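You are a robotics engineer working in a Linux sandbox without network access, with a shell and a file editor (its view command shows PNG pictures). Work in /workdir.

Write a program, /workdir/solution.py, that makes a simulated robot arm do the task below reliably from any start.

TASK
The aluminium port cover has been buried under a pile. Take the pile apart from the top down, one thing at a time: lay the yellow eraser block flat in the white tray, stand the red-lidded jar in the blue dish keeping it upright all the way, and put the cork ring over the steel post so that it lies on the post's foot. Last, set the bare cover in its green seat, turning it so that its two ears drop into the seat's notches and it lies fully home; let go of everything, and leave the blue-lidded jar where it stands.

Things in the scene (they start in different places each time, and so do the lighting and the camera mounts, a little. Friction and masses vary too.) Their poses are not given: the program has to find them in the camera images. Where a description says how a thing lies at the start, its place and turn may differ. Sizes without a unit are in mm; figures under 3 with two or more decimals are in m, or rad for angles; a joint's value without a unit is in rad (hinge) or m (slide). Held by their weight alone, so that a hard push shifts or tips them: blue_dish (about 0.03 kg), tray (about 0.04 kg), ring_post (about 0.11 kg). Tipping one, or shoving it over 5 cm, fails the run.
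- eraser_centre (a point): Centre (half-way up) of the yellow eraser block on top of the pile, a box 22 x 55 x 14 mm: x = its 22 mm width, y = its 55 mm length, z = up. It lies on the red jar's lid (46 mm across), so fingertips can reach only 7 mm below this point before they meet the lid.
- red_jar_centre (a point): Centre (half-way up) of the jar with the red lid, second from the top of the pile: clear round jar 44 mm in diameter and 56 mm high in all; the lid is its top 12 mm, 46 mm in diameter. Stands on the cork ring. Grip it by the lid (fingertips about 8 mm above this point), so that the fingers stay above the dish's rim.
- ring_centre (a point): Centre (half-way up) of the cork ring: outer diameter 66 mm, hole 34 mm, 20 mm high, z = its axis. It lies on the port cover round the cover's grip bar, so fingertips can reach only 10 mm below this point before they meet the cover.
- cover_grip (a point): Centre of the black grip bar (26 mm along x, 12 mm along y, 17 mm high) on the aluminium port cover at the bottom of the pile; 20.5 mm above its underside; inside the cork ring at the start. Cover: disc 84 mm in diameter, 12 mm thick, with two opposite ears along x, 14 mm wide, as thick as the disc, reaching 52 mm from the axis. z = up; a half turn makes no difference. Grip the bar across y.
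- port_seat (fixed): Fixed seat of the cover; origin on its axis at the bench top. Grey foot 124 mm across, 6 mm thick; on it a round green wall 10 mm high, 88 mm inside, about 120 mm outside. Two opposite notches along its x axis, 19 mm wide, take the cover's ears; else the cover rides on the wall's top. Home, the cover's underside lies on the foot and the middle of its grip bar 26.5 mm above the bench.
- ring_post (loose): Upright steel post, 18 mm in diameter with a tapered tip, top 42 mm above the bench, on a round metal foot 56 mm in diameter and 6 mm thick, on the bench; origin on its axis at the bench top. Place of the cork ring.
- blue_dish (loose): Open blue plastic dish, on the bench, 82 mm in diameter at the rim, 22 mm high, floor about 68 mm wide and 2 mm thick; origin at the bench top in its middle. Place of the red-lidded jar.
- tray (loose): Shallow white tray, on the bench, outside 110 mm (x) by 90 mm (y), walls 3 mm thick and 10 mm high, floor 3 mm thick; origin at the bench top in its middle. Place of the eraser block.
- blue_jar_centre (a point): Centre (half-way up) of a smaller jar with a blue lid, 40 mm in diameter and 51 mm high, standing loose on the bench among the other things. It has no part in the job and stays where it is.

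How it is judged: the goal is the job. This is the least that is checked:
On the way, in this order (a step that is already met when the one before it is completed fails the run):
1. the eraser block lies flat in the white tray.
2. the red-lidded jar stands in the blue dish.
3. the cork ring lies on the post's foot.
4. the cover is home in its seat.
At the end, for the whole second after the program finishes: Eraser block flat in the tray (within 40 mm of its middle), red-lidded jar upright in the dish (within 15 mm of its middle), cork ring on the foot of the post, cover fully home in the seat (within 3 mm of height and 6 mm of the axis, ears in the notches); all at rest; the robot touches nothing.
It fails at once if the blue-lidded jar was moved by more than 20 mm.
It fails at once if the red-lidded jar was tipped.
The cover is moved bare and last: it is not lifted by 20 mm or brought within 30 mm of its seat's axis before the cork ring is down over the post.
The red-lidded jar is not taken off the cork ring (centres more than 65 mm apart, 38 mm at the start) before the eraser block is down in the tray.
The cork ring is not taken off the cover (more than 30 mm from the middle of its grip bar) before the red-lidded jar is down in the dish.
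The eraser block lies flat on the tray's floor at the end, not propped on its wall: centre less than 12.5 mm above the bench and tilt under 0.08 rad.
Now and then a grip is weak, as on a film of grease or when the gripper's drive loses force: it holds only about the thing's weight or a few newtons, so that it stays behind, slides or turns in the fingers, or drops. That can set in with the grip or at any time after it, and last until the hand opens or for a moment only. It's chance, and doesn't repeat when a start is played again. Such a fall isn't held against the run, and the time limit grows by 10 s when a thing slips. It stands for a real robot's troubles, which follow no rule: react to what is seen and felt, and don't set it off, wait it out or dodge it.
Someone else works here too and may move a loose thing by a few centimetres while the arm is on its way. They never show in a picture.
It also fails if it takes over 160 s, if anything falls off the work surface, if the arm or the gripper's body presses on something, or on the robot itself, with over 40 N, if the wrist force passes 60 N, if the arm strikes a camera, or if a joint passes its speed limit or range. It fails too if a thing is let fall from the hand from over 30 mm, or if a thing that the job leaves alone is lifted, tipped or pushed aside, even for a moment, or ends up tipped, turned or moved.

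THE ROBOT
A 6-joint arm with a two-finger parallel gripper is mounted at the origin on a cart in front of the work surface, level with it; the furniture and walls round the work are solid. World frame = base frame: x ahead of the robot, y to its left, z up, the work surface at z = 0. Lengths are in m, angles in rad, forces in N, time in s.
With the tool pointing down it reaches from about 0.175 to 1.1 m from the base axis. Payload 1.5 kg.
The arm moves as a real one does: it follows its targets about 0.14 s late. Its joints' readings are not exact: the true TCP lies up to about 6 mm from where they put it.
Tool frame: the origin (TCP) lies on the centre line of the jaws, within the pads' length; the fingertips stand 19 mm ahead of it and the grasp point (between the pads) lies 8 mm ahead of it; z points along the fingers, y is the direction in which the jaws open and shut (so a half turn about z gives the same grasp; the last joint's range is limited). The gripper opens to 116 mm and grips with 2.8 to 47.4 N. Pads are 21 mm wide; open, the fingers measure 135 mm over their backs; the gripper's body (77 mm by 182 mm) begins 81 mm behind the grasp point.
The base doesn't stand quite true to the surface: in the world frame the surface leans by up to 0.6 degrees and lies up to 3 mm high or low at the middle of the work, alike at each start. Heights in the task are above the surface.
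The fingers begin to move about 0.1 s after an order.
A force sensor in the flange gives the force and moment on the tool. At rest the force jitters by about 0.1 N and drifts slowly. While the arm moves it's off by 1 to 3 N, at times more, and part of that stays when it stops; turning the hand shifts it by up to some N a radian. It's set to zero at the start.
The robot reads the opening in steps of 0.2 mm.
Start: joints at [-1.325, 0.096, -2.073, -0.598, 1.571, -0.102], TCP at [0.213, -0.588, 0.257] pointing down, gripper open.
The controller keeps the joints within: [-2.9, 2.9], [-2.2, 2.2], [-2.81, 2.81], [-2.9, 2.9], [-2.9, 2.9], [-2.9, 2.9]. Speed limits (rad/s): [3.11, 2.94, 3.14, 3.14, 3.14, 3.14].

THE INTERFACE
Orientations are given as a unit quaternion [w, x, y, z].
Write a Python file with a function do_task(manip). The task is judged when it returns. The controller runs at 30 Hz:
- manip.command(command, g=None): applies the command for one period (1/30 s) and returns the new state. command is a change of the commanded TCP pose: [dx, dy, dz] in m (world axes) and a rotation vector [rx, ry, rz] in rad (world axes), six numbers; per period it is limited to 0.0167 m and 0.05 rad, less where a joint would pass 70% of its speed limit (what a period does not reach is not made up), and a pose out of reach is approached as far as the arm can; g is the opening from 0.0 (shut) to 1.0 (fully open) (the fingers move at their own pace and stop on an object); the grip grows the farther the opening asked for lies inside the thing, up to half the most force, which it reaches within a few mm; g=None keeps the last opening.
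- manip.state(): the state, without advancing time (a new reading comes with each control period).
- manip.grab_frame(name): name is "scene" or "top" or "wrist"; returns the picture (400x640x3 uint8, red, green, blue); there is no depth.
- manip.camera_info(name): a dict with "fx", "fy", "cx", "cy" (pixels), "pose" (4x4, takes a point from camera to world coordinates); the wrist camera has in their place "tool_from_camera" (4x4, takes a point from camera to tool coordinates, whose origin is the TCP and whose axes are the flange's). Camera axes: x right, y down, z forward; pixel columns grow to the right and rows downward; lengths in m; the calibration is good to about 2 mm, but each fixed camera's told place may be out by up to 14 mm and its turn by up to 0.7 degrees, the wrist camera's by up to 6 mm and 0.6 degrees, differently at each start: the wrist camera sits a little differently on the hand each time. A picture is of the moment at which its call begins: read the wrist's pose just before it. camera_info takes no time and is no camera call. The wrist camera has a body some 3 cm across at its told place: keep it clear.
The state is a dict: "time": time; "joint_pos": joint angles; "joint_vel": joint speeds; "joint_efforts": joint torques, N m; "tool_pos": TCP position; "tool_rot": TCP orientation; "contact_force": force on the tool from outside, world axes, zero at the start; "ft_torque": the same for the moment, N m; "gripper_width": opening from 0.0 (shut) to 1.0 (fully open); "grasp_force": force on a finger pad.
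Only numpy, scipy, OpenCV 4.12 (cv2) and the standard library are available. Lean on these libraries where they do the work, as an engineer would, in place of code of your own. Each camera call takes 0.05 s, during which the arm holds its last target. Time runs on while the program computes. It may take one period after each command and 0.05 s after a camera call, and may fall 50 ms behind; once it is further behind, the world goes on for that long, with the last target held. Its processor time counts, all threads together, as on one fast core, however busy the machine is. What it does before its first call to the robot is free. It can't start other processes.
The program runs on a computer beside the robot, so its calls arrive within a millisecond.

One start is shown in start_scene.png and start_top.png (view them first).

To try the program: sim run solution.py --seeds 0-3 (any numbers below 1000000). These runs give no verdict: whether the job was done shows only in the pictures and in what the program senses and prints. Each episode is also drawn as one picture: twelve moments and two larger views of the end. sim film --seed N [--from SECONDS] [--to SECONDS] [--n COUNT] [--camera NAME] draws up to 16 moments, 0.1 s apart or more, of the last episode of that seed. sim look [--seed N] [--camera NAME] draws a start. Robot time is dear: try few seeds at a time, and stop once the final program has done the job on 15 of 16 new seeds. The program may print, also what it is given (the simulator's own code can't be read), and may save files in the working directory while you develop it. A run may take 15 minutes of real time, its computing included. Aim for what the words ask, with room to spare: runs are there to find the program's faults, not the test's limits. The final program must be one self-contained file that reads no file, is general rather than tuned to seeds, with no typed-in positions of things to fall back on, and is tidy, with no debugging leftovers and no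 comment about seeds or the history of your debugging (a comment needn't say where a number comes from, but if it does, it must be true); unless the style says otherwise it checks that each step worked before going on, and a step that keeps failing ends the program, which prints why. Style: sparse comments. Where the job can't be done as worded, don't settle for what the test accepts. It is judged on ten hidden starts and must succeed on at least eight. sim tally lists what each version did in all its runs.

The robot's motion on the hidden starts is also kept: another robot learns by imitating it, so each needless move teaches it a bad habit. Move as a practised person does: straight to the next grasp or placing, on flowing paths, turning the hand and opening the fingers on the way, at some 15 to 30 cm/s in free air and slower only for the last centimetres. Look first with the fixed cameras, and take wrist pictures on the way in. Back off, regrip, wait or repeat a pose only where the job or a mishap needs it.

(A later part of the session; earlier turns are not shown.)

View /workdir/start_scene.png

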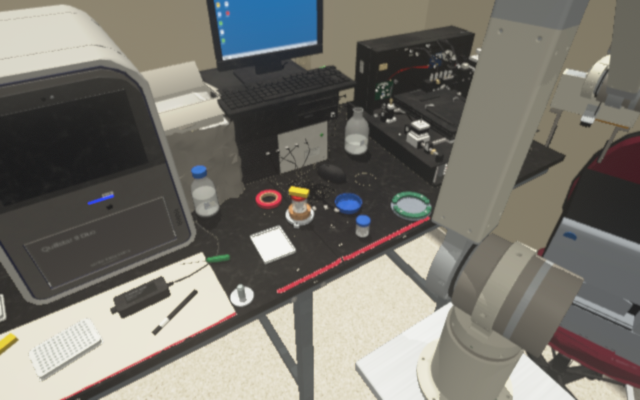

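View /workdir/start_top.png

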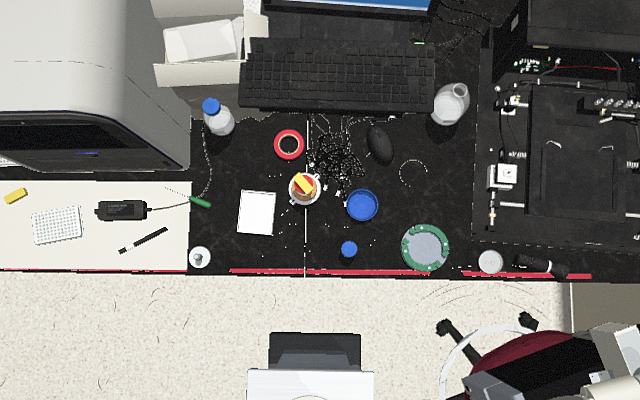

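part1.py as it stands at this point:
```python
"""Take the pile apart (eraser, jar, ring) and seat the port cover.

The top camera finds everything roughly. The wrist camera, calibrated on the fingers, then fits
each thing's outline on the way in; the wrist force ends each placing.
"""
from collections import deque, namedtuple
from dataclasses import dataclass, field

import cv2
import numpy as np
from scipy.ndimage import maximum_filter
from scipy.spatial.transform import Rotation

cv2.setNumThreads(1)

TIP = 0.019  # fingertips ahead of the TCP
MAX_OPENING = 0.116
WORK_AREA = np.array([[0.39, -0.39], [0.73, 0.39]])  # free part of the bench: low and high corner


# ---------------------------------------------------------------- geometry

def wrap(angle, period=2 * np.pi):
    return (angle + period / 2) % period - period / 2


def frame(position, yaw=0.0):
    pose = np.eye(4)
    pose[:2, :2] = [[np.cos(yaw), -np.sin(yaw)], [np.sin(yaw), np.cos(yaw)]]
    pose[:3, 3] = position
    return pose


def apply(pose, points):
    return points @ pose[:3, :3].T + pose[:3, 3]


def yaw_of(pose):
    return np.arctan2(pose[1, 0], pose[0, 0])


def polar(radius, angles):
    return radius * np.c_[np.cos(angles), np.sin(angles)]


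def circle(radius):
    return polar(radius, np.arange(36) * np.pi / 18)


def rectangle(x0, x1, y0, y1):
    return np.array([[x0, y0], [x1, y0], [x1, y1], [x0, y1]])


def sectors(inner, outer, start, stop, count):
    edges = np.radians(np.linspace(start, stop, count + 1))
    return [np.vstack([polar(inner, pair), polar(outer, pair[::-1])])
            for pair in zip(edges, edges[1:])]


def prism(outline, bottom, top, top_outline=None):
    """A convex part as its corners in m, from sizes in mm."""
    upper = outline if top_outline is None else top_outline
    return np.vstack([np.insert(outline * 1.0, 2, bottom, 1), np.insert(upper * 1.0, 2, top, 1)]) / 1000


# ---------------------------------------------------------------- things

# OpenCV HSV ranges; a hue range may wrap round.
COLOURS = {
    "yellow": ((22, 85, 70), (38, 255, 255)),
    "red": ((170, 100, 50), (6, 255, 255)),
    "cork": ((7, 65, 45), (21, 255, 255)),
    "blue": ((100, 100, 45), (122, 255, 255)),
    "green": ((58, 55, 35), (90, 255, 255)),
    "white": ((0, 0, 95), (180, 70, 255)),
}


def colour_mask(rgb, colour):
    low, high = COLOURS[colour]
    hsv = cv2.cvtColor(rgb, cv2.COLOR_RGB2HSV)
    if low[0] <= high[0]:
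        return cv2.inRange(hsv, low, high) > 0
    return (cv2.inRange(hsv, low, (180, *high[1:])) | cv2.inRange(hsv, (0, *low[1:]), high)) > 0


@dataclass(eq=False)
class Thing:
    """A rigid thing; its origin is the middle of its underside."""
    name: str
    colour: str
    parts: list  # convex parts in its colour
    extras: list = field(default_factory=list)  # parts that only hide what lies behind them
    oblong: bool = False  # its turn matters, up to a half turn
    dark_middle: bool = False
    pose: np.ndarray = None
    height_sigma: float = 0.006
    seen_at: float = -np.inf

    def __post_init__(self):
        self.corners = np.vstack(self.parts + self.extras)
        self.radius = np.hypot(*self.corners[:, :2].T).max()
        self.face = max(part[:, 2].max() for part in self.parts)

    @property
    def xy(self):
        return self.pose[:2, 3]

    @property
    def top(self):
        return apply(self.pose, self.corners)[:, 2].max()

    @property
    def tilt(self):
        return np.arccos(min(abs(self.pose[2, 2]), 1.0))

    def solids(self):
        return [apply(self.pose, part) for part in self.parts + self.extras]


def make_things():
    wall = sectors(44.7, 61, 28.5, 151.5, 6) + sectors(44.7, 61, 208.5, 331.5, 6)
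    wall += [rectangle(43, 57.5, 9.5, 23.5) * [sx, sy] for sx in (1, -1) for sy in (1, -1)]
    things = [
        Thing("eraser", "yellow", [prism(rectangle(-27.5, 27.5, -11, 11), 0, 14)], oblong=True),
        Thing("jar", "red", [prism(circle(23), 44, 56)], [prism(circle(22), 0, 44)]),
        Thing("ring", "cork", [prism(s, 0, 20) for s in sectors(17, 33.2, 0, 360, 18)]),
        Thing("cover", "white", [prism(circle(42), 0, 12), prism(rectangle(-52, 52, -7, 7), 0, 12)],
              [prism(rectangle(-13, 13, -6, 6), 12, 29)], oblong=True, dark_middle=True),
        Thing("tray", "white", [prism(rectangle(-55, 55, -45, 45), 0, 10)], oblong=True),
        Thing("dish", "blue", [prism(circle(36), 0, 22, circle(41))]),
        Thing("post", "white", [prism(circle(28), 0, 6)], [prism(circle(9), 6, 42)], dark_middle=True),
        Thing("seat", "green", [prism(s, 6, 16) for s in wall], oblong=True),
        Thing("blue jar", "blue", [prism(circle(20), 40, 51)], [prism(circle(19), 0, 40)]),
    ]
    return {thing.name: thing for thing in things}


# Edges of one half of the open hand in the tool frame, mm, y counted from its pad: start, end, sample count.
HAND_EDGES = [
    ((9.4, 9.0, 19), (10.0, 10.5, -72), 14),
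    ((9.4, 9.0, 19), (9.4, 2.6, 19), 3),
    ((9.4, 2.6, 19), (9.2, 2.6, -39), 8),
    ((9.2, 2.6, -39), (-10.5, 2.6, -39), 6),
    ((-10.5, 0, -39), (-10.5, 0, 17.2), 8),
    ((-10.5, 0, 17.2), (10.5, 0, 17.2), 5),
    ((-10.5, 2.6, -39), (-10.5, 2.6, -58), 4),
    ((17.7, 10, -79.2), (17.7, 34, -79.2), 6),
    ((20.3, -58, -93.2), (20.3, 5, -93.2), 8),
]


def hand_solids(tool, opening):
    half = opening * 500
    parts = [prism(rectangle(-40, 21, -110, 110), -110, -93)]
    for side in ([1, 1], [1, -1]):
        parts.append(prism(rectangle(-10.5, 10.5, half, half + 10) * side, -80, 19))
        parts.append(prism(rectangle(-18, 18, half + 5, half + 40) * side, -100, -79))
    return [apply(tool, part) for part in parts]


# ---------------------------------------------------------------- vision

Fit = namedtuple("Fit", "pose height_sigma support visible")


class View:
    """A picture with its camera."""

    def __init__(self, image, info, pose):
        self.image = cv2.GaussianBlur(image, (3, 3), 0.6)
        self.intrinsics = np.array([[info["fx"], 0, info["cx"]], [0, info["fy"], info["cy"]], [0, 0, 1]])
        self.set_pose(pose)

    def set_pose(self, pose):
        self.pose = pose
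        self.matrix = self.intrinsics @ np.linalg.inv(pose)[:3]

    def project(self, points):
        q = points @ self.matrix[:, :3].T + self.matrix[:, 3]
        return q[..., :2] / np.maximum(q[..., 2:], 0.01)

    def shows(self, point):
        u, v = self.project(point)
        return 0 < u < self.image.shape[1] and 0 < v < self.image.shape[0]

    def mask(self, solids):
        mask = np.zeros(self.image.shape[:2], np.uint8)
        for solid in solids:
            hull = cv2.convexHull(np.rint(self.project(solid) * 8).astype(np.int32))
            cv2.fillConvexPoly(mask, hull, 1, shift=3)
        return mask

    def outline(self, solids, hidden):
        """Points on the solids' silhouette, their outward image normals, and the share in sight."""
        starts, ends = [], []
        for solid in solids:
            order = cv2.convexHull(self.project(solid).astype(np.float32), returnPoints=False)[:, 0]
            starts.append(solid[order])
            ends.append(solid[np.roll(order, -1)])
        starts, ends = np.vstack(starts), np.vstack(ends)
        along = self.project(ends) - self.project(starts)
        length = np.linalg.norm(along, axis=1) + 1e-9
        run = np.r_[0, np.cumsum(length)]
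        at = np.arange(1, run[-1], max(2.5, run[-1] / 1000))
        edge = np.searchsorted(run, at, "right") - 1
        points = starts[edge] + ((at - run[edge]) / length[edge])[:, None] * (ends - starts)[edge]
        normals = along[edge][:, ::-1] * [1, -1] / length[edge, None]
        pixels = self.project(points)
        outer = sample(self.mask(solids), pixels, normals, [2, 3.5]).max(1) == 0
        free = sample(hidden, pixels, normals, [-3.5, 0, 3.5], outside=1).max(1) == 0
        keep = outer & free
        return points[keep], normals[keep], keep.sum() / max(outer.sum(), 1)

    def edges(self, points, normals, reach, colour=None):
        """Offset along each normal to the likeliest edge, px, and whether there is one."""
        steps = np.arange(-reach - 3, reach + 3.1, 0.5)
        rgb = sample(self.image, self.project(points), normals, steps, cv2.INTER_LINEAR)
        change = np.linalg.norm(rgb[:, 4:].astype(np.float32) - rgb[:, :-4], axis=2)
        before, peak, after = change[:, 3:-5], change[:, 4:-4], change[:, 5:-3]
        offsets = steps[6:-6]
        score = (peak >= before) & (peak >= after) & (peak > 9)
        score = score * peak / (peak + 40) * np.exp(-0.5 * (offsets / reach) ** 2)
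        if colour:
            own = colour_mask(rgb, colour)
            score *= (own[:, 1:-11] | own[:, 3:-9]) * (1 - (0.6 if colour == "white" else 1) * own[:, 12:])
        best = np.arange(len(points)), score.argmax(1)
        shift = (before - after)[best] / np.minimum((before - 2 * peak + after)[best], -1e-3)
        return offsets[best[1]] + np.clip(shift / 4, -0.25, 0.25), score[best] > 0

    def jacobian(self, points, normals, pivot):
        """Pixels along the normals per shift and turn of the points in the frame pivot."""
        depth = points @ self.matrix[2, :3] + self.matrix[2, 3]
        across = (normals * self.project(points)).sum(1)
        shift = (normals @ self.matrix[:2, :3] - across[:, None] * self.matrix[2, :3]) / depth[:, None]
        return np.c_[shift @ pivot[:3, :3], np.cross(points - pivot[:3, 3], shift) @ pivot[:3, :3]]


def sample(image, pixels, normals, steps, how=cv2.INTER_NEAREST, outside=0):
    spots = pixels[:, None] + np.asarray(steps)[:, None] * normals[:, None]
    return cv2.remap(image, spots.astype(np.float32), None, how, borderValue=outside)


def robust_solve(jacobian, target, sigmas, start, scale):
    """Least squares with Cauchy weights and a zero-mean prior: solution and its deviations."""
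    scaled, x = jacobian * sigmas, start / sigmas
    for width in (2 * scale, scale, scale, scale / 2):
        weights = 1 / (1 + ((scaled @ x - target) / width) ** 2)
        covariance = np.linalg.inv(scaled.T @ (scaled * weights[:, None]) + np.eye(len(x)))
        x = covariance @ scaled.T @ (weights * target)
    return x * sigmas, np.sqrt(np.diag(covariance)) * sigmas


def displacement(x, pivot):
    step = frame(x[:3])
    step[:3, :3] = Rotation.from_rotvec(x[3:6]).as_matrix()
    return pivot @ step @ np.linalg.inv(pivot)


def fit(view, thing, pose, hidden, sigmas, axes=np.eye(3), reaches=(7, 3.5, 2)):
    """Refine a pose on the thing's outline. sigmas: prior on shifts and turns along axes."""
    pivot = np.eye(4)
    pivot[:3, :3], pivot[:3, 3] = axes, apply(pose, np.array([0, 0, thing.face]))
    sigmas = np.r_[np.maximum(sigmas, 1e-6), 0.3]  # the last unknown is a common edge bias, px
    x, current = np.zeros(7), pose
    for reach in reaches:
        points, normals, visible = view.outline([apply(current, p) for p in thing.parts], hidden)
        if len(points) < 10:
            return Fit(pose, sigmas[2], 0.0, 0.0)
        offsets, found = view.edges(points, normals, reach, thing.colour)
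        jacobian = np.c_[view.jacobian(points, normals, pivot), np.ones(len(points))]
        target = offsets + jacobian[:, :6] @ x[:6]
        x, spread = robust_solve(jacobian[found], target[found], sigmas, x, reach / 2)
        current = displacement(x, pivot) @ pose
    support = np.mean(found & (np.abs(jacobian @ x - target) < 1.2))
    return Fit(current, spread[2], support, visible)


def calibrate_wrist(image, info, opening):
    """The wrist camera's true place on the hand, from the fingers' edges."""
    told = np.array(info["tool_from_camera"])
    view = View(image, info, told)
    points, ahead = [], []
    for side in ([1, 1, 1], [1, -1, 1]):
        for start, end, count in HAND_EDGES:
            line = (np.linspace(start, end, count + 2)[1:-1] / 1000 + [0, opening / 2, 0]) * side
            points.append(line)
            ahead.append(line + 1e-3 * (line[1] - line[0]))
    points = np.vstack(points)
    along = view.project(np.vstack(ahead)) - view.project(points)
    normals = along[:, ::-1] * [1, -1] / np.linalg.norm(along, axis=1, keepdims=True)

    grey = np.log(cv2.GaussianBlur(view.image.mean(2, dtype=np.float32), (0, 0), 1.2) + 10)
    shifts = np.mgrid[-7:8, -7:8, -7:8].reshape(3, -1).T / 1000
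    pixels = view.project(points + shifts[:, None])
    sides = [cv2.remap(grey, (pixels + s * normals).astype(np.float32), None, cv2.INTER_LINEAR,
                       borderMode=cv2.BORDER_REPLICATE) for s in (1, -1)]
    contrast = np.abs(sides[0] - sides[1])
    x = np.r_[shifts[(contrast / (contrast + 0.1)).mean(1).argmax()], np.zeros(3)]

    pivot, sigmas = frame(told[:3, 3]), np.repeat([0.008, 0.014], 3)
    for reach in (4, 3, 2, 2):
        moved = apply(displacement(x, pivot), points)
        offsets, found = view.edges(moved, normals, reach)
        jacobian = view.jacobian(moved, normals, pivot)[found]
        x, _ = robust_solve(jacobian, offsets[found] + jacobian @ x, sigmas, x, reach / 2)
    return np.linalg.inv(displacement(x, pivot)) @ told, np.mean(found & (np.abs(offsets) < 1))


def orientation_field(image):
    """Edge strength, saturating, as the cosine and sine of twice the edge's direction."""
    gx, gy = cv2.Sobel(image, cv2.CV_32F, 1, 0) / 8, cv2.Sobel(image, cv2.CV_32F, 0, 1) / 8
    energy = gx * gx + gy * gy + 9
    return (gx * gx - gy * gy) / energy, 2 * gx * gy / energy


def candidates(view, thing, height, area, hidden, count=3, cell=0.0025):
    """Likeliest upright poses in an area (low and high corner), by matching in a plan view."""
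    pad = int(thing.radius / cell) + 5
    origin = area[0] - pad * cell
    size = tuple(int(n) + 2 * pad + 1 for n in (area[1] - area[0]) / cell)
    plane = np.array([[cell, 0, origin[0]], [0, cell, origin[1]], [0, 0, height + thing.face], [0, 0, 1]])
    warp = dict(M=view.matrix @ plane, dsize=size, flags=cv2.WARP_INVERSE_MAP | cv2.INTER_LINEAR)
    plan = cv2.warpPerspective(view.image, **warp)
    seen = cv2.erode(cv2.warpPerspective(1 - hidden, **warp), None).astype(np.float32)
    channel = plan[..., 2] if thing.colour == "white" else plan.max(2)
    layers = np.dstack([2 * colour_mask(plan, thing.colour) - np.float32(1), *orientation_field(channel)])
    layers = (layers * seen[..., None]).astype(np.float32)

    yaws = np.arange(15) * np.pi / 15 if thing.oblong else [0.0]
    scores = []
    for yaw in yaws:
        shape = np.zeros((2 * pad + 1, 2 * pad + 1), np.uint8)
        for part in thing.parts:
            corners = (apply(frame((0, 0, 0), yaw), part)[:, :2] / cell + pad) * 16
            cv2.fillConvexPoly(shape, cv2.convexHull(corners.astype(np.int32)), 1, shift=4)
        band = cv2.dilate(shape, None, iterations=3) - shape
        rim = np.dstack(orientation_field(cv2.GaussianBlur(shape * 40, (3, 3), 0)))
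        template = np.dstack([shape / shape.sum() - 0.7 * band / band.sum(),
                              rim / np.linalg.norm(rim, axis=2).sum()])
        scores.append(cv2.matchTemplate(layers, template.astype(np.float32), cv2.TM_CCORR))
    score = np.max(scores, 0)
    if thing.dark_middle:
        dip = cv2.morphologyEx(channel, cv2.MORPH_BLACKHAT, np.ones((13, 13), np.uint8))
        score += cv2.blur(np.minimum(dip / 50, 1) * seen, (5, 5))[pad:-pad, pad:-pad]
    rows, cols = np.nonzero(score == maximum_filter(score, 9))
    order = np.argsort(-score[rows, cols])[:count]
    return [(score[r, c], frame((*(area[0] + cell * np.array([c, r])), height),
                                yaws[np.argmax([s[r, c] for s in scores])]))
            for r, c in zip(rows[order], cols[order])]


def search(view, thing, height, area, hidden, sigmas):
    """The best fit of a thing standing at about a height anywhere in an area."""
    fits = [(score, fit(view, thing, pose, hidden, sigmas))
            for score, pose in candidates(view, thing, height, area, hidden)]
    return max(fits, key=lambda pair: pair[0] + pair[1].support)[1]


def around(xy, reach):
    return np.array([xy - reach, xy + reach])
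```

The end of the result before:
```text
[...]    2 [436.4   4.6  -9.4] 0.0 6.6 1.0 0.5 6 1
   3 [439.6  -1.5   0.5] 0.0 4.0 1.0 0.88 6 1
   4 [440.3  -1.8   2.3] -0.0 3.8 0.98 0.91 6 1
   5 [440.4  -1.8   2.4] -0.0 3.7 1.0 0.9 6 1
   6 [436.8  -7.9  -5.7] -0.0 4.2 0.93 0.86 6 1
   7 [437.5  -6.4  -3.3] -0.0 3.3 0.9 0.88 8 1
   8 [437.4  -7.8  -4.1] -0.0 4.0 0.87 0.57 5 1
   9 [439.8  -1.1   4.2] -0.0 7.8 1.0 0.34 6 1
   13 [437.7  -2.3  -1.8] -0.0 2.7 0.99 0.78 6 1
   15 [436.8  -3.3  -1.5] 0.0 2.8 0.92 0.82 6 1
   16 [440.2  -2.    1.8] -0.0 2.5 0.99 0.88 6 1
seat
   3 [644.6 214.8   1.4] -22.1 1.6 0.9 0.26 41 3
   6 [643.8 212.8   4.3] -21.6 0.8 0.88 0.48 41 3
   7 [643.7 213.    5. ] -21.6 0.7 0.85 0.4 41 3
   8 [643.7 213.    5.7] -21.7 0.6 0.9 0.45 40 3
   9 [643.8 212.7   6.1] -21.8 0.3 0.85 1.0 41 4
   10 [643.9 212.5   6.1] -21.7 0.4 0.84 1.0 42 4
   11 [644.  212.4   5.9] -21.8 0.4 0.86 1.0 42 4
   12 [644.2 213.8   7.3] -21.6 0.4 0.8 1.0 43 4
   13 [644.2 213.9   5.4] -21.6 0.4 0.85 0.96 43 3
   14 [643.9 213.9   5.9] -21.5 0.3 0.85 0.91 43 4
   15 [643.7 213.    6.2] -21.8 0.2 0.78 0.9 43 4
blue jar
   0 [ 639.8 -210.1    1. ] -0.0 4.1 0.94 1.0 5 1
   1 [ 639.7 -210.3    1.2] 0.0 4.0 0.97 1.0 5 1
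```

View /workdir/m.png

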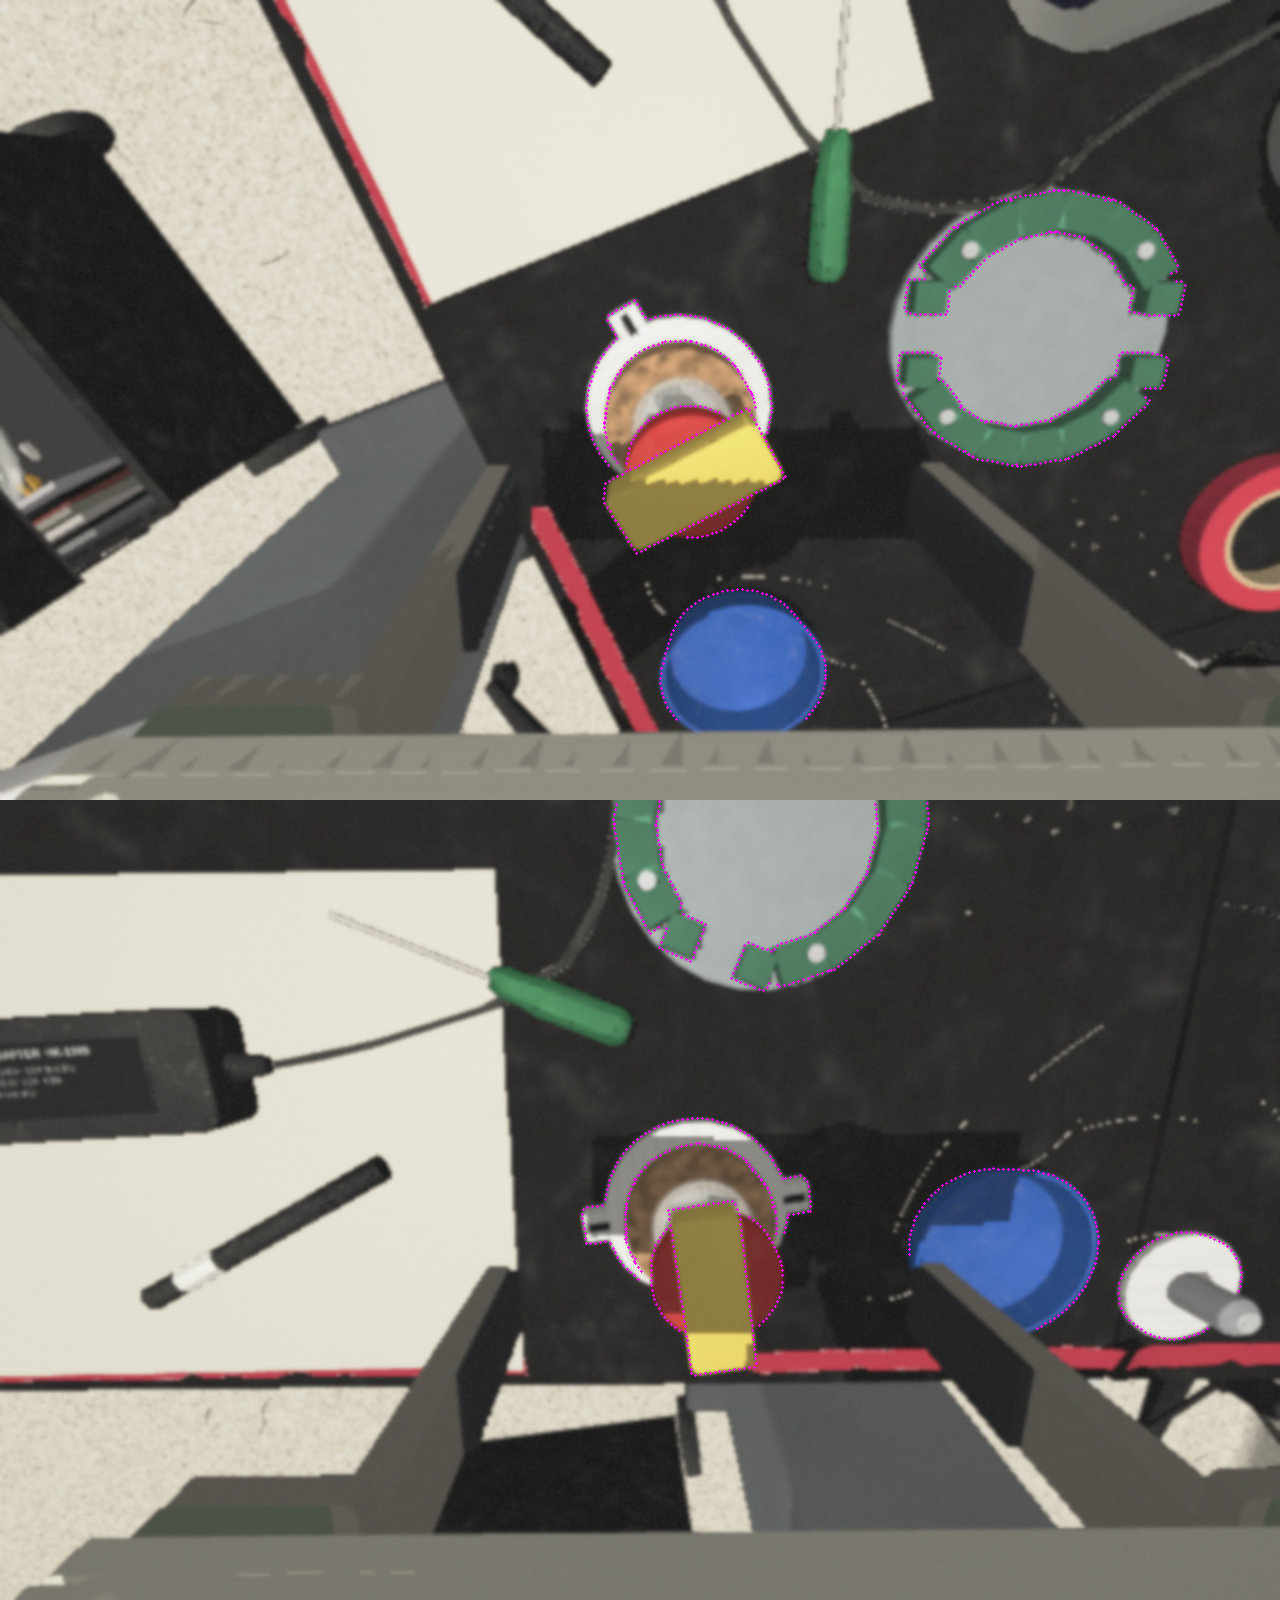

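```bash
cd /workdir; python3 - <<'E'
s=open('part1.py').read()
s=s.replace("from dataclasses import dataclass, field\n","from dataclasses import dataclass, field\nfrom functools import cache\n")
s=s.replace('''    pose: np.ndarray = None
    height_sigma: float = 0.006
    seen_at: float = -np.inf
''','''    base: float = 0.0  # height of the origin above the bench
    askew: bool = False  # came down uncontrolled: its height and tilt are in doubt
    pose: np.ndarray = None
    seen_at: float = -np.inf
''')
s=s.replace("0, 14)], oblong=True),","0, 14)], oblong=True, base=0.088),").replace("[prism(circle(22), 0, 44)]),","[prism(circle(22), 0, 44)], base=0.032),").replace("sectors(17, 33.2, 0, 360, 18)]),","sectors(17, 33.2, 0, 360, 18)], base=0.012),")
a=s.index("def candidates(");b=s.index("def around(")
s=s[:a]+'''@cache
def templates(thing):
    """Plan-view templates of a thing by yaw: its colour against its surround, and its edges."""
    pad, found = int(thing.radius / CELL) + 5, {}
    for yaw in np.arange(12) * np.pi / 12 if thing.oblong else [0.0]:
        shape = np.zeros((2 * pad + 1, 2 * pad + 1), np.uint8)
        for part in thing.parts:
            corners = (apply(frame((0, 0, 0), yaw), part)[:, :2] / CELL + pad) * 16
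            cv2.fillConvexPoly(shape, cv2.convexHull(corners.astype(np.int32)), 1, shift=4)
        band = cv2.dilate(shape, None, iterations=3) - shape
        rim = np.dstack(orientation_field(cv2.GaussianBlur(shape * 40, (3, 3), 0)))
        found[yaw] = np.dstack([shape / shape.sum() - 0.7 * band / band.sum(),
                                rim / np.linalg.norm(rim, axis=2).sum()]).astype(np.float32)
    return pad, found


def candidates(view, thing, height, area, hidden):
    """The likeliest upright poses in an area (low and high corner), with their scores."""
    pad, by_yaw = templates(thing)
    x, y = area[0] - pad * CELL
    size = tuple(int(n) + 2 * pad + 1 for n in (area[1] - area[0]) / CELL)
    plane = np.array([[CELL, 0, x], [0, CELL, y], [0, 0, height + thing.face], [0, 0, 1]])
    warp = dict(M=view.matrix @ plane, dsize=size, flags=cv2.WARP_INVERSE_MAP | cv2.INTER_LINEAR)
    plan = cv2.warpPerspective(view.image, **warp)
    seen = cv2.erode(cv2.warpPerspective(1 - hidden, **warp), None)
    channel = plan[..., 2] if thing.colour == "white" else plan.max(2)
    layers = np.dstack([2.0 * colour_mask(plan, thing.colour) - 1, *orientation_field(channel)])
    layers = (layers * seen[..., None]).astype(np.float32)
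    scores = np.array([cv2.matchTemplate(layers, t, cv2.TM_CCORR) for t in by_yaw.values()])
    score = scores.max(0)
    if thing.dark_middle:
        dip = cv2.morphologyEx(channel, cv2.MORPH_BLACKHAT, np.ones((13, 13), np.uint8))
        score += cv2.blur(np.minimum(dip / 50, 1) * seen, (5, 5))[pad:-pad, pad:-pad]
    peaks = sorted(np.argwhere(score == maximum_filter(score, 9))[:500], key=lambda p: -score[tuple(p)])
    return [(score[row, col], frame((*(area[0] + CELL * np.array([col, row])), height),
                                    list(by_yaw)[scores[:, row, col].argmax()]))
            for row, col in peaks[:3]]


def search(view, thing, height, area, hidden, sigmas):
    """The best fit of a thing standing at about a height anywhere in an area."""
    fits = [(score, fit(view, thing, pose, hidden, sigmas))
            for score, pose in candidates(view, thing, height, area, hidden)]
    return max(fits, key=lambda pair: pair[0] + pair[1].support)[1]


'''+s[b:]
s=s.replace("sorted(np.argwhere(score == maximum_filter(score, 9))[:500], key=lambda p: -score[tuple(p)])","np.argwhere(score == maximum_filter(score, 9))\n    peaks = peaks[np.argsort(-score[tuple(peaks.T)])]")
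s=s.replace('''Fit = namedtuple(''','''CELL = 0.0025  # grid of the plan views

Fit = namedtuple(''')
open('part1.py','w').write(s)
E
cat > part2.py <<'E'


class Scene:
    """Where the things are, in the frame in which the arm reports its own pose."""

    def __init__(self):
        self.things = make_things()
        self.levels = {}  # thing -> (xy, height of the bench there, its deviation)
        for thing in self.things.values():
            templates(thing)

    def level(self, xy):
        total, weights = 0.0, 1 / 0.008 ** 2
        for place, level, sigma in self.levels.values():
            weight = 1 / (sigma ** 2 + 0.0015 ** 2 + (0.012 * np.linalg.norm(place - xy)) ** 2)
            total, weights = total + weight * level, weights + weight
        return total / weights

    def survey(self, view):
        """Find everything from above; returns the names of what is missing."""
        known, missing = [], []
        for thing in self.things.values():
            eraser = self.things["eraser"]
            under_eraser = thing.name in ("jar", "ring", "cover")
            if thing.base and under_eraser:
                thing.pose = frame((*eraser.xy, thing.base))
            else:
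                area = around(eraser.xy, 0.015) if under_eraser else WORK_AREA
                found = search(view, thing, thing.base, area, view.mask(known),
                               [0.004, 0.004, 0, 0, 0, 0.3 * thing.oblong])
                thing.pose = found.pose
                if found.support < 0.4:
                    missing.append(thing.name)
            known += thing.solids()
        return missing

    def hidden(self, view, hand, thing, height, lookalikes=True):
        """Mask of what may hide the thing when its origin is at a height."""
        solids = list(hand)
        for other in self.things.values():
            alike = lookalikes and other.colour == thing.colour
            if other is not thing:
                solids += [s for s in other.solids() if alike or s[:, 2].max() > height + thing.face]
            elif thing.dark_middle and lookalikes:
                solids += other.solids()[len(thing.parts):]
        return view.mask(solids)

    def track(self, view, hand, thing, time, reach=0.0, insist=False):
        """Update a thing from a wrist picture, searching within reach if it is not in its place."""
        guess = thing.pose.copy()
        guess[2, 3] = self.level(thing.xy) + thing.base
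        hidden = self.hidden(view, hand, thing, guess[2, 3])
        tilt = 0.1 * thing.askew
        sigmas = np.array([0.006, 0.006, 0.002, tilt, tilt, 0.2 * thing.oblong])
        found = fit(view, thing, guess, hidden, sigmas)
        if reach and (insist or found.support < 0.75):
            other = search(view, thing, guess[2, 3], around(thing.xy, reach), hidden, sigmas)
            if other.visible > 0.3 and other.support > max(found.support + (0 if insist else 0.1), 0.6):
                found = other
        if found.support < 0.55 or found.visible < (0.12 if reach else 0.5):
            return False
        if found.visible > 0.5:
            self.gauge(view, thing, found.pose, hidden, sigmas)
        shift = found.pose[:2, 3] - thing.xy
        if np.linalg.norm(shift) > 0.005:
            self.shift_along(thing, shift)
        thing.pose, thing.seen_at = found.pose, time
        return True

    def gauge(self, view, thing, pose, hidden, sigmas):
        """Read a height from the thing's size in the picture."""
        free = fit(view, thing, pose, hidden, np.r_[sigmas[:2], 0.02, sigmas[3:]], reaches=(2,))
        if free.support < 0.7 or free.height_sigma > 0.003:
            return
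        if thing.askew:
            thing.base = (thing.base + free.pose[2, 3] - self.level(thing.xy)) / 2
        else:
            self.levels[thing] = (free.pose[:2, 3], free.pose[2, 3] - thing.base, free.height_sigma)

    def shift_along(self, thing, shift):
        """What is stacked with a thing has moved with it; the top camera's error is common to all."""
        first = all(other.seen_at < 0 for other in self.things.values())
        stack = [other for other in self.things.values() if not other.askew and not thing.askew
                 and np.linalg.norm(other.xy - thing.xy) < 0.012]
        for other in self.things.values() if first and np.linalg.norm(shift) < 0.025 else stack:
            if other is not thing and not other.held:
                other.pose = frame((*shift, 0)) @ other.pose

    def refind(self, view, hand, thing, area, bases, time):
        """Look for a thing that may have come down anywhere in an area, at any of some heights."""
        level, fits = self.level(area.mean(0)), []
        for base in bases:
            hidden = self.hidden(view, hand, thing, level + base + 0.01, lookalikes=False)
            sigmas = np.array([0.006, 0.006, 0.002, 0, 0, 0.3 * thing.oblong])
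            found = search(view, thing, level + base, area, hidden, sigmas)
            fits.append((found.support + 0.1, found, base, False))
            sigmas[2:5] = 0.02, 0.3, 0.3
            for _ in range(2):
                found = fit(view, thing, found.pose, hidden, sigmas)
            fits.append((found.support, found, found.pose[2, 3] - level, True))
        fits = [entry for entry in fits if entry[1].support > 0.6 and entry[1].visible > 0.4]
        if fits:
            _, found, thing.base, thing.askew = max(fits, key=lambda entry: entry[0])
            thing.pose, thing.seen_at = found.pose, time
        return bool(fits)

    def highest(self, start, end, radius):
        """The highest top within a radius of a straight way."""
        way, tops = end - start, [self.level(start) + 0.005]
        for thing in self.things.values():
            share = np.clip((thing.xy - start) @ way / (way @ way + 1e-9), 0, 1)
            if not thing.held and np.linalg.norm(start + share * way - thing.xy) < thing.radius + radius:
                tops.append(thing.top)
        return max(tops)


# ---------------------------------------------------------------- motion

PERIOD = 1 / 30
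SPEED, CLIMB, CREEP, TURN = 0.28, 0.2, 0.025, 1.2
WINDOW = np.hanning(26)[1:-1] / np.hanning(26).sum()  # 0.4 s, in half periods

# Corners (low, high) of the solid furniture round the work area, seen from above.
FURNITURE = np.array([[[0.76, -2], [2, 2]], [[0.64, 0.31], [2, 2]], [[0.47, -2], [2, -0.40]]])
# The hand's outermost points from above: the body's corners, and the camera with room to spare.
HAND_POINTS = np.vstack([rectangle(-0.04, 0.04, -0.092, 0.092), [[0.135, 0.02], [0.1, -0.02], [0.1, 0.06]]])


class Arm:
    """The tool points down, so a place is x, y, z, yaw. The command is a lead point, smoothed."""

    def __init__(self, manip):
        self.manip, self.state = manip, manip.state()
        self.sent = np.r_[self.state["tool_pos"], yaw_of(self.tool)]
        self.trim = np.zeros(4)
        self.asked = MAX_OPENING
        self.clock = self.time
        self.rest_force = np.zeros(3)
        self.forces = deque([np.zeros(3)], maxlen=2)
        self.jump(self.sent)

    @property
    def time(self):
        return self.manip.state()["time"]

    @property
    def tool(self):
        pose = frame(self.state["tool_pos"])
        pose[:3, :3] = Rotation.from_quat(self.state["tool_rot"], scalar_first=True).as_matrix()
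        return pose

    @property
    def place(self):
        return np.r_[self.state["tool_pos"], self.sent[3] + wrap(yaw_of(self.tool) - self.sent[3])]

    @property
    def opening(self):
        return self.state["gripper_width"] * MAX_OPENING

    @property
    def push(self):
        """The force that has come on lately."""
        return np.mean(self.forces, 0) - self.rest_force

    def jump(self, place):
        """Drop the motion under way and hold a place."""
        self.lead = np.array(place)
        self.trail = deque([self.lead] * len(WINDOW), maxlen=len(WINDOW))

    def step(self, goal=None, speeds=(SPEED, CLIMB, TURN)):
        """One period towards a goal at a level, an upright and a turning speed."""
        goal = self.lead if goal is None else goal
        now = self.time + PERIOD
        for _ in range(int(np.clip(round((now - self.clock) / PERIOD * 2), 2, 5))):
            way = goal - self.lead
            spans = np.array([np.hypot(*way[:2]), abs(way[2]), abs(way[3])])
            shares = np.minimum(np.array(speeds) * PERIOD / 2 / (spans + 1e-9), 1)
            self.lead = self.lead + way * shares[[0, 0, 1, 2]]
            self.trail.append(self.lead)
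        self.clock = now
        smooth = WINDOW @ np.array(self.trail)
        if np.hypot(*(self.trail[0] - self.lead)[:2]) < 0.001:  # joint friction leaves the arm a little off
            self.trim[:2] = np.clip(self.trim[:2] + 0.1 * (smooth - self.place)[:2], -0.002, 0.002)
        else:
            self.trim *= 0.95
        move = smooth + self.trim - self.sent
        length, turn = np.linalg.norm(move[:3]), abs(move[3])
        move /= max(1, length / 0.016, turn / 0.049, (turn + length / 0.42) / 0.07)
        self.sent = self.sent + move
        self.state = self.manip.command([*move[:3], 0, 0, move[3]], np.clip(self.asked / MAX_OPENING, 0, 1))
        self.forces.append(self.state["contact_force"])
        if np.linalg.norm(self.push) < 6:
            self.rest_force += 0.08 * self.push
        else:
            self.rest_force += 0.01 * self.push

    def step_until(self, done, timeout):
        end = self.time + timeout
        while not done() and self.time < end:
            self.step()
        return done()


def turn_cost(start, start_yaw, end, end_yaw):
    """How awkward a move is: the turn, the furniture on the way, the last joint's range."""
    start_yaw, end_yaw = np.broadcast_arrays(start_yaw, end_yaw)
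    shares = np.linspace(0.25, 1, 4)
    yaws = start_yaw[..., None] + shares * (end_yaw - start_yaw)[..., None]
    centres = start + shares[:, None] * (end - start)
    points = (centres @ [1, 1j])[:, None] + np.exp(1j * yaws)[..., None] * (HAND_POINTS @ [1, 1j])
    points = np.stack([points.real, points.imag], -1)[..., None, :]
    depth = np.minimum(points - FURNITURE[:, 0], FURNITURE[:, 1] - points).min(-1).max((-1, -2, -3))
    joint = np.abs(np.arctan2(end[1], end[0]) - 0.12 - end_yaw)
    return np.abs(end_yaw - start_yaw) + 150 * np.maximum(depth, 0) + 100 * (joint > 2.7)


# ---------------------------------------------------------------- the job

# floor: where the thing's underside comes to rest; tips: the fingertips above that underside;
# width: between the pads; aim: side error allowed when going in; home: side and height error at rest.
Job = namedtuple("Job", "thing holder floor tips width aim home")
JOBS = [
    Job("eraser", "tray", 0.003, 0.003, 0.022, 0.004, (0.03, 0.005)),
    Job("jar", "dish", 0.002, 0.036, 0.046, 0.003, (0.013, 0.007)),
    Job("ring", "post", 0.006, 0.004, 0.066, 0.002, (0.011, 0.006)),
    Job("cover", "seat", 0.006, 0.015, 0.012, 0.0006, (0.004, 0.004)),
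]
ATTEMPTS = 6
NUDGES = [(0, 0), (0, 0), (0.002, 0), (-0.002, 0), (0, 0.002), (0, -0.002)]  # by attempt, hand's axes


class GiveUp(Exception):
    pass


class Mishap(Exception):
    """Something went wrong that calls for a fresh look at a thing."""

    def __init__(self, thing, what):
        super().__init__(f"the {thing.name} {what}")
        self.thing = thing


class Worker:
    def __init__(self, manip, scene):
        self.manip, self.scene, self.arm = manip, scene, Arm(manip)
        self.held = self.grip = self.grip_width = None
        self.looked_at = -np.inf
        self.leaving = None  # (height for the fingertips to clear, check to make on the way)
        self.wrist = manip.camera_info("wrist")
        top = manip.camera_info("top")
        missing = scene.survey(View(manip.grab_frame("top"), top, np.array(top["pose"])))
        if missing:
            raise GiveUp("not found from above: " + ", ".join(missing))
        self.mount, support = calibrate_wrist(manip.grab_frame("wrist"), self.wrist, self.arm.opening)
        if support < 0.5:
            raise GiveUp("the wrist camera does not show the fingers clearly")

    # -- seeing

    def picture(self):
        self.arm.state = self.manip.state()
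        tool, self.looked_at = self.arm.tool, self.arm.time
        view = View(self.manip.grab_frame("wrist"), self.wrist, tool @ self.mount)
        hand = hand_solids(tool, self.arm.opening)
        if self.held:
            self.track_held(view, hand, tool)
            hand += self.held.solids()
        return view, hand

    def track_held(self, view, hand, tool):
        thing = self.held
        thing.pose = tool @ self.grip
        hidden = view.mask(hand + thing.solids()[len(thing.parts):] * thing.dark_middle)
        sigmas = [0.002, 0.0005, 0.0015, 0.005, 0.03, 0.01 * thing.oblong]
        found = fit(view, thing, thing.pose, hidden, sigmas, tool[:3, :3], (4, 2))
        if found.support < 0.7:  # it may have slid or swung between the pads
            sigmas[0], sigmas[2], sigmas[4] = 0.005, 0.008, 0.3
            found = fit(view, thing, thing.pose, hidden, sigmas, tool[:3, :3], (12, 7, 3.5, 2))
        if found.support > 0.6:
            thing.pose, self.grip = found.pose, np.linalg.inv(tool) @ found.pose

    def look(self, target, insist=False):
        view, hand = self.picture()
        seen = self.scene.track(view, hand, target, self.looked_at, 0.07, insist)
        for thing in self.scene.things.values():
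            if thing is not target and not thing.held and view.shows(thing.pose[:3, 3]):
                self.scene.track(view, hand, thing, self.looked_at)
        return seen

    def in_sight(self, thing):
        x, y, z = apply(np.linalg.inv(self.arm.tool @ self.mount), thing.pose[:3, 3] + [0, 0, thing.face])
        return abs(x) < 0.85 * z and abs(y) < 0.5 * z

    def find(self, thing, bases):
        """Look for a thing from here, then from higher up, then over the whole work area."""
        if thing.held:
            thing.held, self.held = False, None
        xy, yaw = thing.xy.copy(), self.arm.lead[3]
        back = xy - polar(0.06, [yaw])[0] * (self.held is not None)
        for height, area in ((None, around(xy, 0.06)), (0.17, around(xy, 0.13)), (0.3, WORK_AREA)):
            if height:
                spot = back if height < 0.2 else np.array([0.5, np.clip(xy[1], -0.1, 0.1)])
                yaws = np.array([yaw]) if height < 0.2 else np.linspace(-0.6, 0.6, 5)
                yaw = yaws[np.argmin(np.abs(yaws - yaw))]
                self.reach(lambda: np.r_[spot, height, yaw])
            if self.scene.refind(*self.picture(), thing, area, bases, self.looked_at):
                return
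        raise GiveUp(f"the {thing.name} cannot be found")

    # -- moving

    def reach(self, aim, target=None, gap=lambda: 0.0, tolerance=0.004, opening=None):
        """Go over everything to aim(), watching a target; the last gap() only when lined up.

        Returns how far short of the goal a touch ended the way down, or None without a touch.
        """
        arm, start = self.arm, self.arm.time
        confirmed = sighted = going_down = False
        misses = 0
        while arm.time < start + 12:
            self.check_grip()
            goal, place = aim(), arm.place
            gate = goal[2] + gap()
            off = np.hypot(*(goal - place)[:2])
            if self.leaving:
                self.leave()
            elif opening:
                arm.asked = opening
            entered = going_down and place[2] < gate - 0.004
            if target and not entered and not self.leaving:
                near = off < 0.06 and place[2] < gate + 0.07
                in_sight = off < 0.25 and self.in_sight(target)
                wait = 0.28 if near else 0.45 if in_sight else 0.7 if self.held else np.inf
                if arm.time - self.looked_at > wait:
                    seen = self.look(target, insist=in_sight and not sighted)
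                    sighted |= seen
                    confirmed, misses = seen and near, (misses + 1) * (near and not seen)
                    if misses > 3:
                        raise Mishap(target, "is not where it was")
                    goal = aim()

            way = goal - arm.lead
            distance, turn = np.hypot(*way[:2]), abs(way[3])
            going_down = distance < (0.008 if going_down else 0.002) and turn < (0.1 if going_down else 0.02)
            if going_down:
                slack = tolerance + 0.3 * max(place[2] - gate, 0)
                ready = not target or (confirmed and off < slack and abs(goal[3] - place[3]) < slack / 0.04
                                       and not self.leaving and arm.opening > (opening or 0) - 0.004)
                height = goal[2] if ready or arm.lead[2] < gate - 0.001 else gate
                speeds = SPEED, np.clip(4 * (arm.lead[2] - goal[2]), CREEP, CLIMB), TURN
            else:
                height, speeds = self.cruise(goal, gate + 0.025 * bool(target), distance, turn)
            arm.step(np.r_[goal[:2], height, goal[3]], speeds)

            place = arm.place
            if entered and arm.push[2] > 3:
                arm.jump(np.r_[arm.lead[:2], place[2], arm.lead[3]])
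                return place[2] - goal[2]
            if np.linalg.norm(arm.push) > 15:
                arm.jump(place)
                self.rise(0.03)
                raise Mishap(target or self.held, "is blocked")
            if going_down and abs(arm.lead[2] - goal[2]) < 1e-4 and off < 0.005 and abs(place[2] - goal[2]) < 0.0012:
                return None
        raise GiveUp("the arm does not get to its goal")

    def cruise(self, goal, lowest, distance, turn):
        """The height and speeds on the way: up before across, and all to arrive together."""
        arm = self.arm
        here, z = arm.lead[:2], arm.lead[2]
        hang = max(TIP, arm.place[2] - apply(arm.tool @ self.grip, self.held.corners)[:, 2].min()
                   if self.held else 0) + 0.02
        radius = max(arm.opening / 2 + 0.012, self.held.radius if self.held else 0) + 0.025
        ahead = here + (goal[:2] - here) * min(1, 0.06 / (distance + 1e-9))
        height = max(lowest, self.scene.highest(here, goal[:2], radius) + hang)
        clear = np.clip((z - self.scene.highest(here, ahead, radius) - hang) / 0.008 + 1, 0, 1)
        duration = max(distance / SPEED, turn / TURN, PERIOD)
        upright = min(CLIMB, (z - height) / duration) if z > height else CLIMB
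        return height, (clear * distance / duration, upright, clear * turn / duration)

    def rise(self, by):
        arm = self.arm
        goal = arm.lead + [0, 0, by, 0]
        while arm.lead[2] < goal[2] - 1e-4:
            arm.step(goal)

    def leave(self):
        """Keep the fingers as they are until they have cleared what they let go of."""
        if self.arm.place[2] - TIP > self.leaving:
            self.leaving = None

    def check_grip(self):
        if self.held:
            self.held.pose = self.arm.tool @ self.grip
            if self.arm.opening < self.grip_width - 0.005:
                raise Mishap(self.held, "slipped from the fingers")

    # -- the steps

    def plan_yaws(self, job, thing, holder):
        """The hand's yaw at the grasp and at the placing."""
        arm, free = self.arm, self.arm.lead[3] + np.arange(-14, 15) * np.pi / 12
        halves = np.arange(-2, 3) * np.pi
        grasps = np.array([arm.lead[3]]) if self.held else yaw_of(thing.pose) + halves if thing.oblong else free
        places = yaw_of(holder.pose) + halves if job.thing == "cover" else grasps[:, None] + free - arm.lead[3]
        grasps, places = np.broadcast_arrays(grasps[:, None], places)
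        cost = turn_cost(arm.lead[:2], arm.lead[3], thing.xy, grasps)
        cost += 1.05 * turn_cost(thing.xy, grasps, holder.xy, places)
        for xy, yaws in ((thing.xy, grasps), (holder.xy, places)):
            fingers = (job.width / 2 + 0.018) * np.stack([-np.sin(yaws), np.cos(yaws)], -1)
            for other in self.scene.things.values():
                if np.linalg.norm(other.xy - xy) > 0.03 and other is not thing:
                    room = np.minimum(*(np.linalg.norm(xy + s * fingers - other.xy, axis=-1) for s in (1, -1)))
                    cost += 60 * np.maximum(other.radius + 0.015 - room, 0)
        if job.thing == "ring":  # the ring hides a post that comes up from behind the hand
            bearing = np.arctan2(*(holder.xy - thing.xy)[::-1])
            cost += 3 * np.maximum(-np.cos(places - bearing) - 0.2, 0)
        best = np.unravel_index(cost.argmin(), cost.shape)
        return grasps[best], places[best]

    def pick(self, job, thing, holder):
        arm = self.arm
        yaw = self.plan_yaws(job, thing, holder)[0]

        def aim():
            turn = wrap(yaw_of(thing.pose) - yaw, np.pi) * thing.oblong
            x, y, z = apply(thing.pose, np.array([0, 0, job.tips]))
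            return np.array([x, y, z + TIP, yaw + turn])

        short = self.reach(aim, thing, lambda: thing.top + 0.008 + TIP - aim()[2], 0.003, job.width + 0.026)
        if short is not None:
            if short > 0.005:
                self.rise(0.04)
                raise Mishap(thing, "is in the way of the fingers")
            self.rise(0.002)
        arm.asked = job.width - 0.01
        arm.step_until(lambda: arm.state["grasp_force"] > 8 or arm.opening < job.width - 0.006, 0.9)
        if abs(arm.opening - job.width) > 0.005:
            raise Mishap(thing, "was not gripped")
        self.grip = np.linalg.inv(arm.tool) @ thing.pose
        self.grip[1, 3] = 0
        self.held, self.grip_width, thing.held = thing, arm.opening, True
        self.looked_at = arm.time - 0.2

    def place(self, job, thing, holder, nudge):
        arm, overtravel = self.arm, 0.004
        yaw = self.plan_yaws(job, thing, holder)[1]

        def aim():
            carried = np.diag([1.0, -1, -1, 1]) @ self.grip
            turn = wrap(yaw_of(holder.pose) - yaw_of(carried) - yaw, np.pi) * (job.thing == "cover")
            hand = frame((0, 0, 0), yaw + turn)
            xy = holder.xy - (hand @ carried)[:2, 3] + hand[:2, :2] @ nudge
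            z = holder.pose[2, 3] + job.floor - apply(carried, thing.corners)[:, 2].min()
            return np.r_[xy, z - overtravel, yaw + turn]

        def gap():
            return holder.corners[:, 2].max() - job.floor + overtravel + 0.008

        short = self.reach(aim, holder, gap, job.aim)
        if short is not None and short > overtravel + 0.006:
            self.rise(gap() - short + 0.01)
            raise Mishap(holder, f"does not take the {thing.name}")
        thing.pose = arm.tool @ self.grip
        thing.pose = frame((*thing.xy, holder.pose[2, 3] + job.floor), yaw_of(thing.pose))
        thing.base, thing.askew = job.floor, False
        self.let_go(job)
        self.rise(0.03)
        self.check_placed(job, thing, holder)

    def let_go(self, job):
        arm = self.arm
        if self.held:
            self.held.held, self.held = False, None
        arm.asked = job.width + 0.018
        arm.step_until(lambda: arm.opening > job.width + 0.005, 1.0)
        self.leaving = self.scene.things[job.thing].top + 0.005

    def check_placed(self, job, thing, holder):
        view, hand = self.picture()
        self.scene.track(view, hand, holder, self.looked_at, 0.02)
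        found = fit(view, thing, thing.pose, self.scene.hidden(view, hand, thing, thing.pose[2, 3]),
                    [0.005, 0.005, 0.008, 0.03, 0.03, 0.1 * thing.oblong])
        if found.support < 0.6:
            raise Mishap(thing, "does not lie as it was set down")
        thing.pose = found.pose
        if not self.is_home(job, thing, holder):
            raise Mishap(thing, f"is not home in the {holder.name}")

    def is_home(self, job, thing, holder):
        x, y, z = thing.pose[:3, 3] - holder.pose[:3, 3]
        return np.hypot(x, y) < job.home[0] and z - job.floor < job.home[1] and thing.tilt < 0.08

    def do(self, job):
        thing, holder = self.scene.things[job.thing], self.scene.things[job.holder]
        bases = {0.0, thing.base, job.floor}
        for nudge in NUDGES:
            try:
                if not self.held:
                    self.pick(job, thing, holder)
                self.place(job, thing, holder, nudge)
                return
            except Mishap as mishap:
                print(f"{self.arm.time:.1f} s: {mishap}")
                if mishap.thing is thing:
                    self.let_go(job)
                    self.find(thing, bases)
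                    if self.is_home(job, thing, holder):
                        return
                else:
                    self.find(holder, [0.0])
        raise GiveUp(f"the {thing.name} does not get into the {holder.name} in {len(NUDGES)} tries")

    def withdraw(self):
        arm = self.arm
        self.rise(0.04)
        arm.step_until(lambda: abs(arm.place[2] - arm.lead[2]) < 0.002, 1.0)


def do_task(manip):
    scene = Scene()
    try:
        worker = Worker(manip, scene)
        for job in JOBS:
            worker.do(job)
        worker.withdraw()
    except GiveUp as reason:
        print("stopped:", reason)
    else:
        print("done")
E
sed -i 's/^    seen_at: float = -np.inf/    held: bool = False\n&/' part1.py
cat part1.py part2.py > solution.py
cat > dev_tail.py <<'E'


# ---- dev logging
import pickle as _pk, os as _os
_L=dict(st=[],fr=[],ev=[])
_P=[]
class _M:
    def __init__(s,m): s.m=m
    def state(s): return s.m.state()
    def camera_info(s,n): return s.m.camera_info(n)
    def command(s,c,g=None):
        st=s.m.command(c,g);_L['st'].append((st,list(c),g,_W[0].arm.lead.copy() if _W else None,_W[0].arm.sent.copy() if _W else None));return st
    def grab_frame(s,n):
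        st=s.m.state();im=s.m.grab_frame(n);_L['fr'].append(dict(name=n,st=st,im=im,info=s.m.camera_info(n)));return im
_W=[]
def _snap():
    w=_W[0];_L['fr'][-1].update(mount=w.mount,poses={n:t.pose.copy() for n,t in w.scene.things.items()},seen=[n for n,t in w.scene.things.items() if t.seen_at==w.looked_at],held=w.held and w.held.name,grip=w.grip,level=w.scene.level(w.arm.place[:2]))
def _wrap(name,post):
    f=getattr(Worker,name)
    def g(s,*a,**k):
        if not _W:_W.append(s)
        r='EXC'
        try: r=f(s,*a,**k);return r
        finally: post(s,a,r)
    setattr(Worker,name,g)
_wrap('look',lambda s,a,r:(_snap(),_L['fr'][-1].update(target=a[0].name,ok=r)))
_wrap('find',lambda s,a,r:(_snap(),print('  found %.1f'%s.arm.time,a[0].name,(a[0].pose[:3,3]*1000).round(1),'base %.1f askew %s tilt %.2f'%(a[0].base*1000,a[0].askew,a[0].tilt))))
_wrap('reach',lambda s,a,r:_P.append('%s@%.1f:%s'%(a[1].name if len(a)>1 else '-',s.arm.time,'%.1f'%(r*1000) if isinstance(r,float) else r)))
def _cp(s,a,r):
    _snap();j,t,h=a;print('  %s: %s | rel %s tilt %.3f dyaw %.3f grip %s'%(t.name,' '.join(_P),((t.pose[:3,3]-h.pose[:3,3]-[0,0,j.floor])*1000).round(1),t.tilt,wrap(yaw_of(t.pose)-yaw_of(h.pose),np.pi),(s.grip[:3,3]*1000).round(1)));_P.clear()
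_wrap('check_placed',_cp)
_do=do_task
def do_task(m):
    try:_do(_M(m))
    finally:
        n=len(_os.listdir('/workdir/logs'));print('log',n,*_P);_pk.dump(_L,open(f'/workdir/logs/{n}.pk','wb'))
E
mkdir -p logs; cat > go.sh <<'E'
cat solution.py dev_tail.py > dev.py; sim run dev.py --seeds $1
E
sh go.sh 0
```

```text
seed 0: ran (30.1 s, 0.52 s of it while the program computed)
  peaks (forces smoothed over 0.04 s; joint_speed as a share of its limit): {'wrist_N': 7.04, 'joint_speed': 0.48}
  printed:
      eraser: eraser@5.1:None tray@9.2:None | rel [-0.5 -0.9 -3.1] tilt 0.006 dyaw 0.604 grip [ 2.   0.3 22.2]
      jar: jar@13.0:None dish@15.3:None | rel [-3.4  0.6 -2.9] tilt 0.037 dyaw -0.005 grip [ 4.4  0.6 54.7]
      ring: ring@18.2:None post@21.2:None | rel [ 1.  -0.7  0.7] tilt 0.011 dyaw -0.000 grip [ 1.4  0.3 24.8]
      cover: cover@24.5:None seat@27.8:None | rel [-1.2  0.9  0.2] tilt 0.043 dyaw 0.000 grip [-1.6  0.4 34.3]
    done
    log 0
seed 0 drawn, picture: /workdir/pics/film_4_0.png
1 run
```

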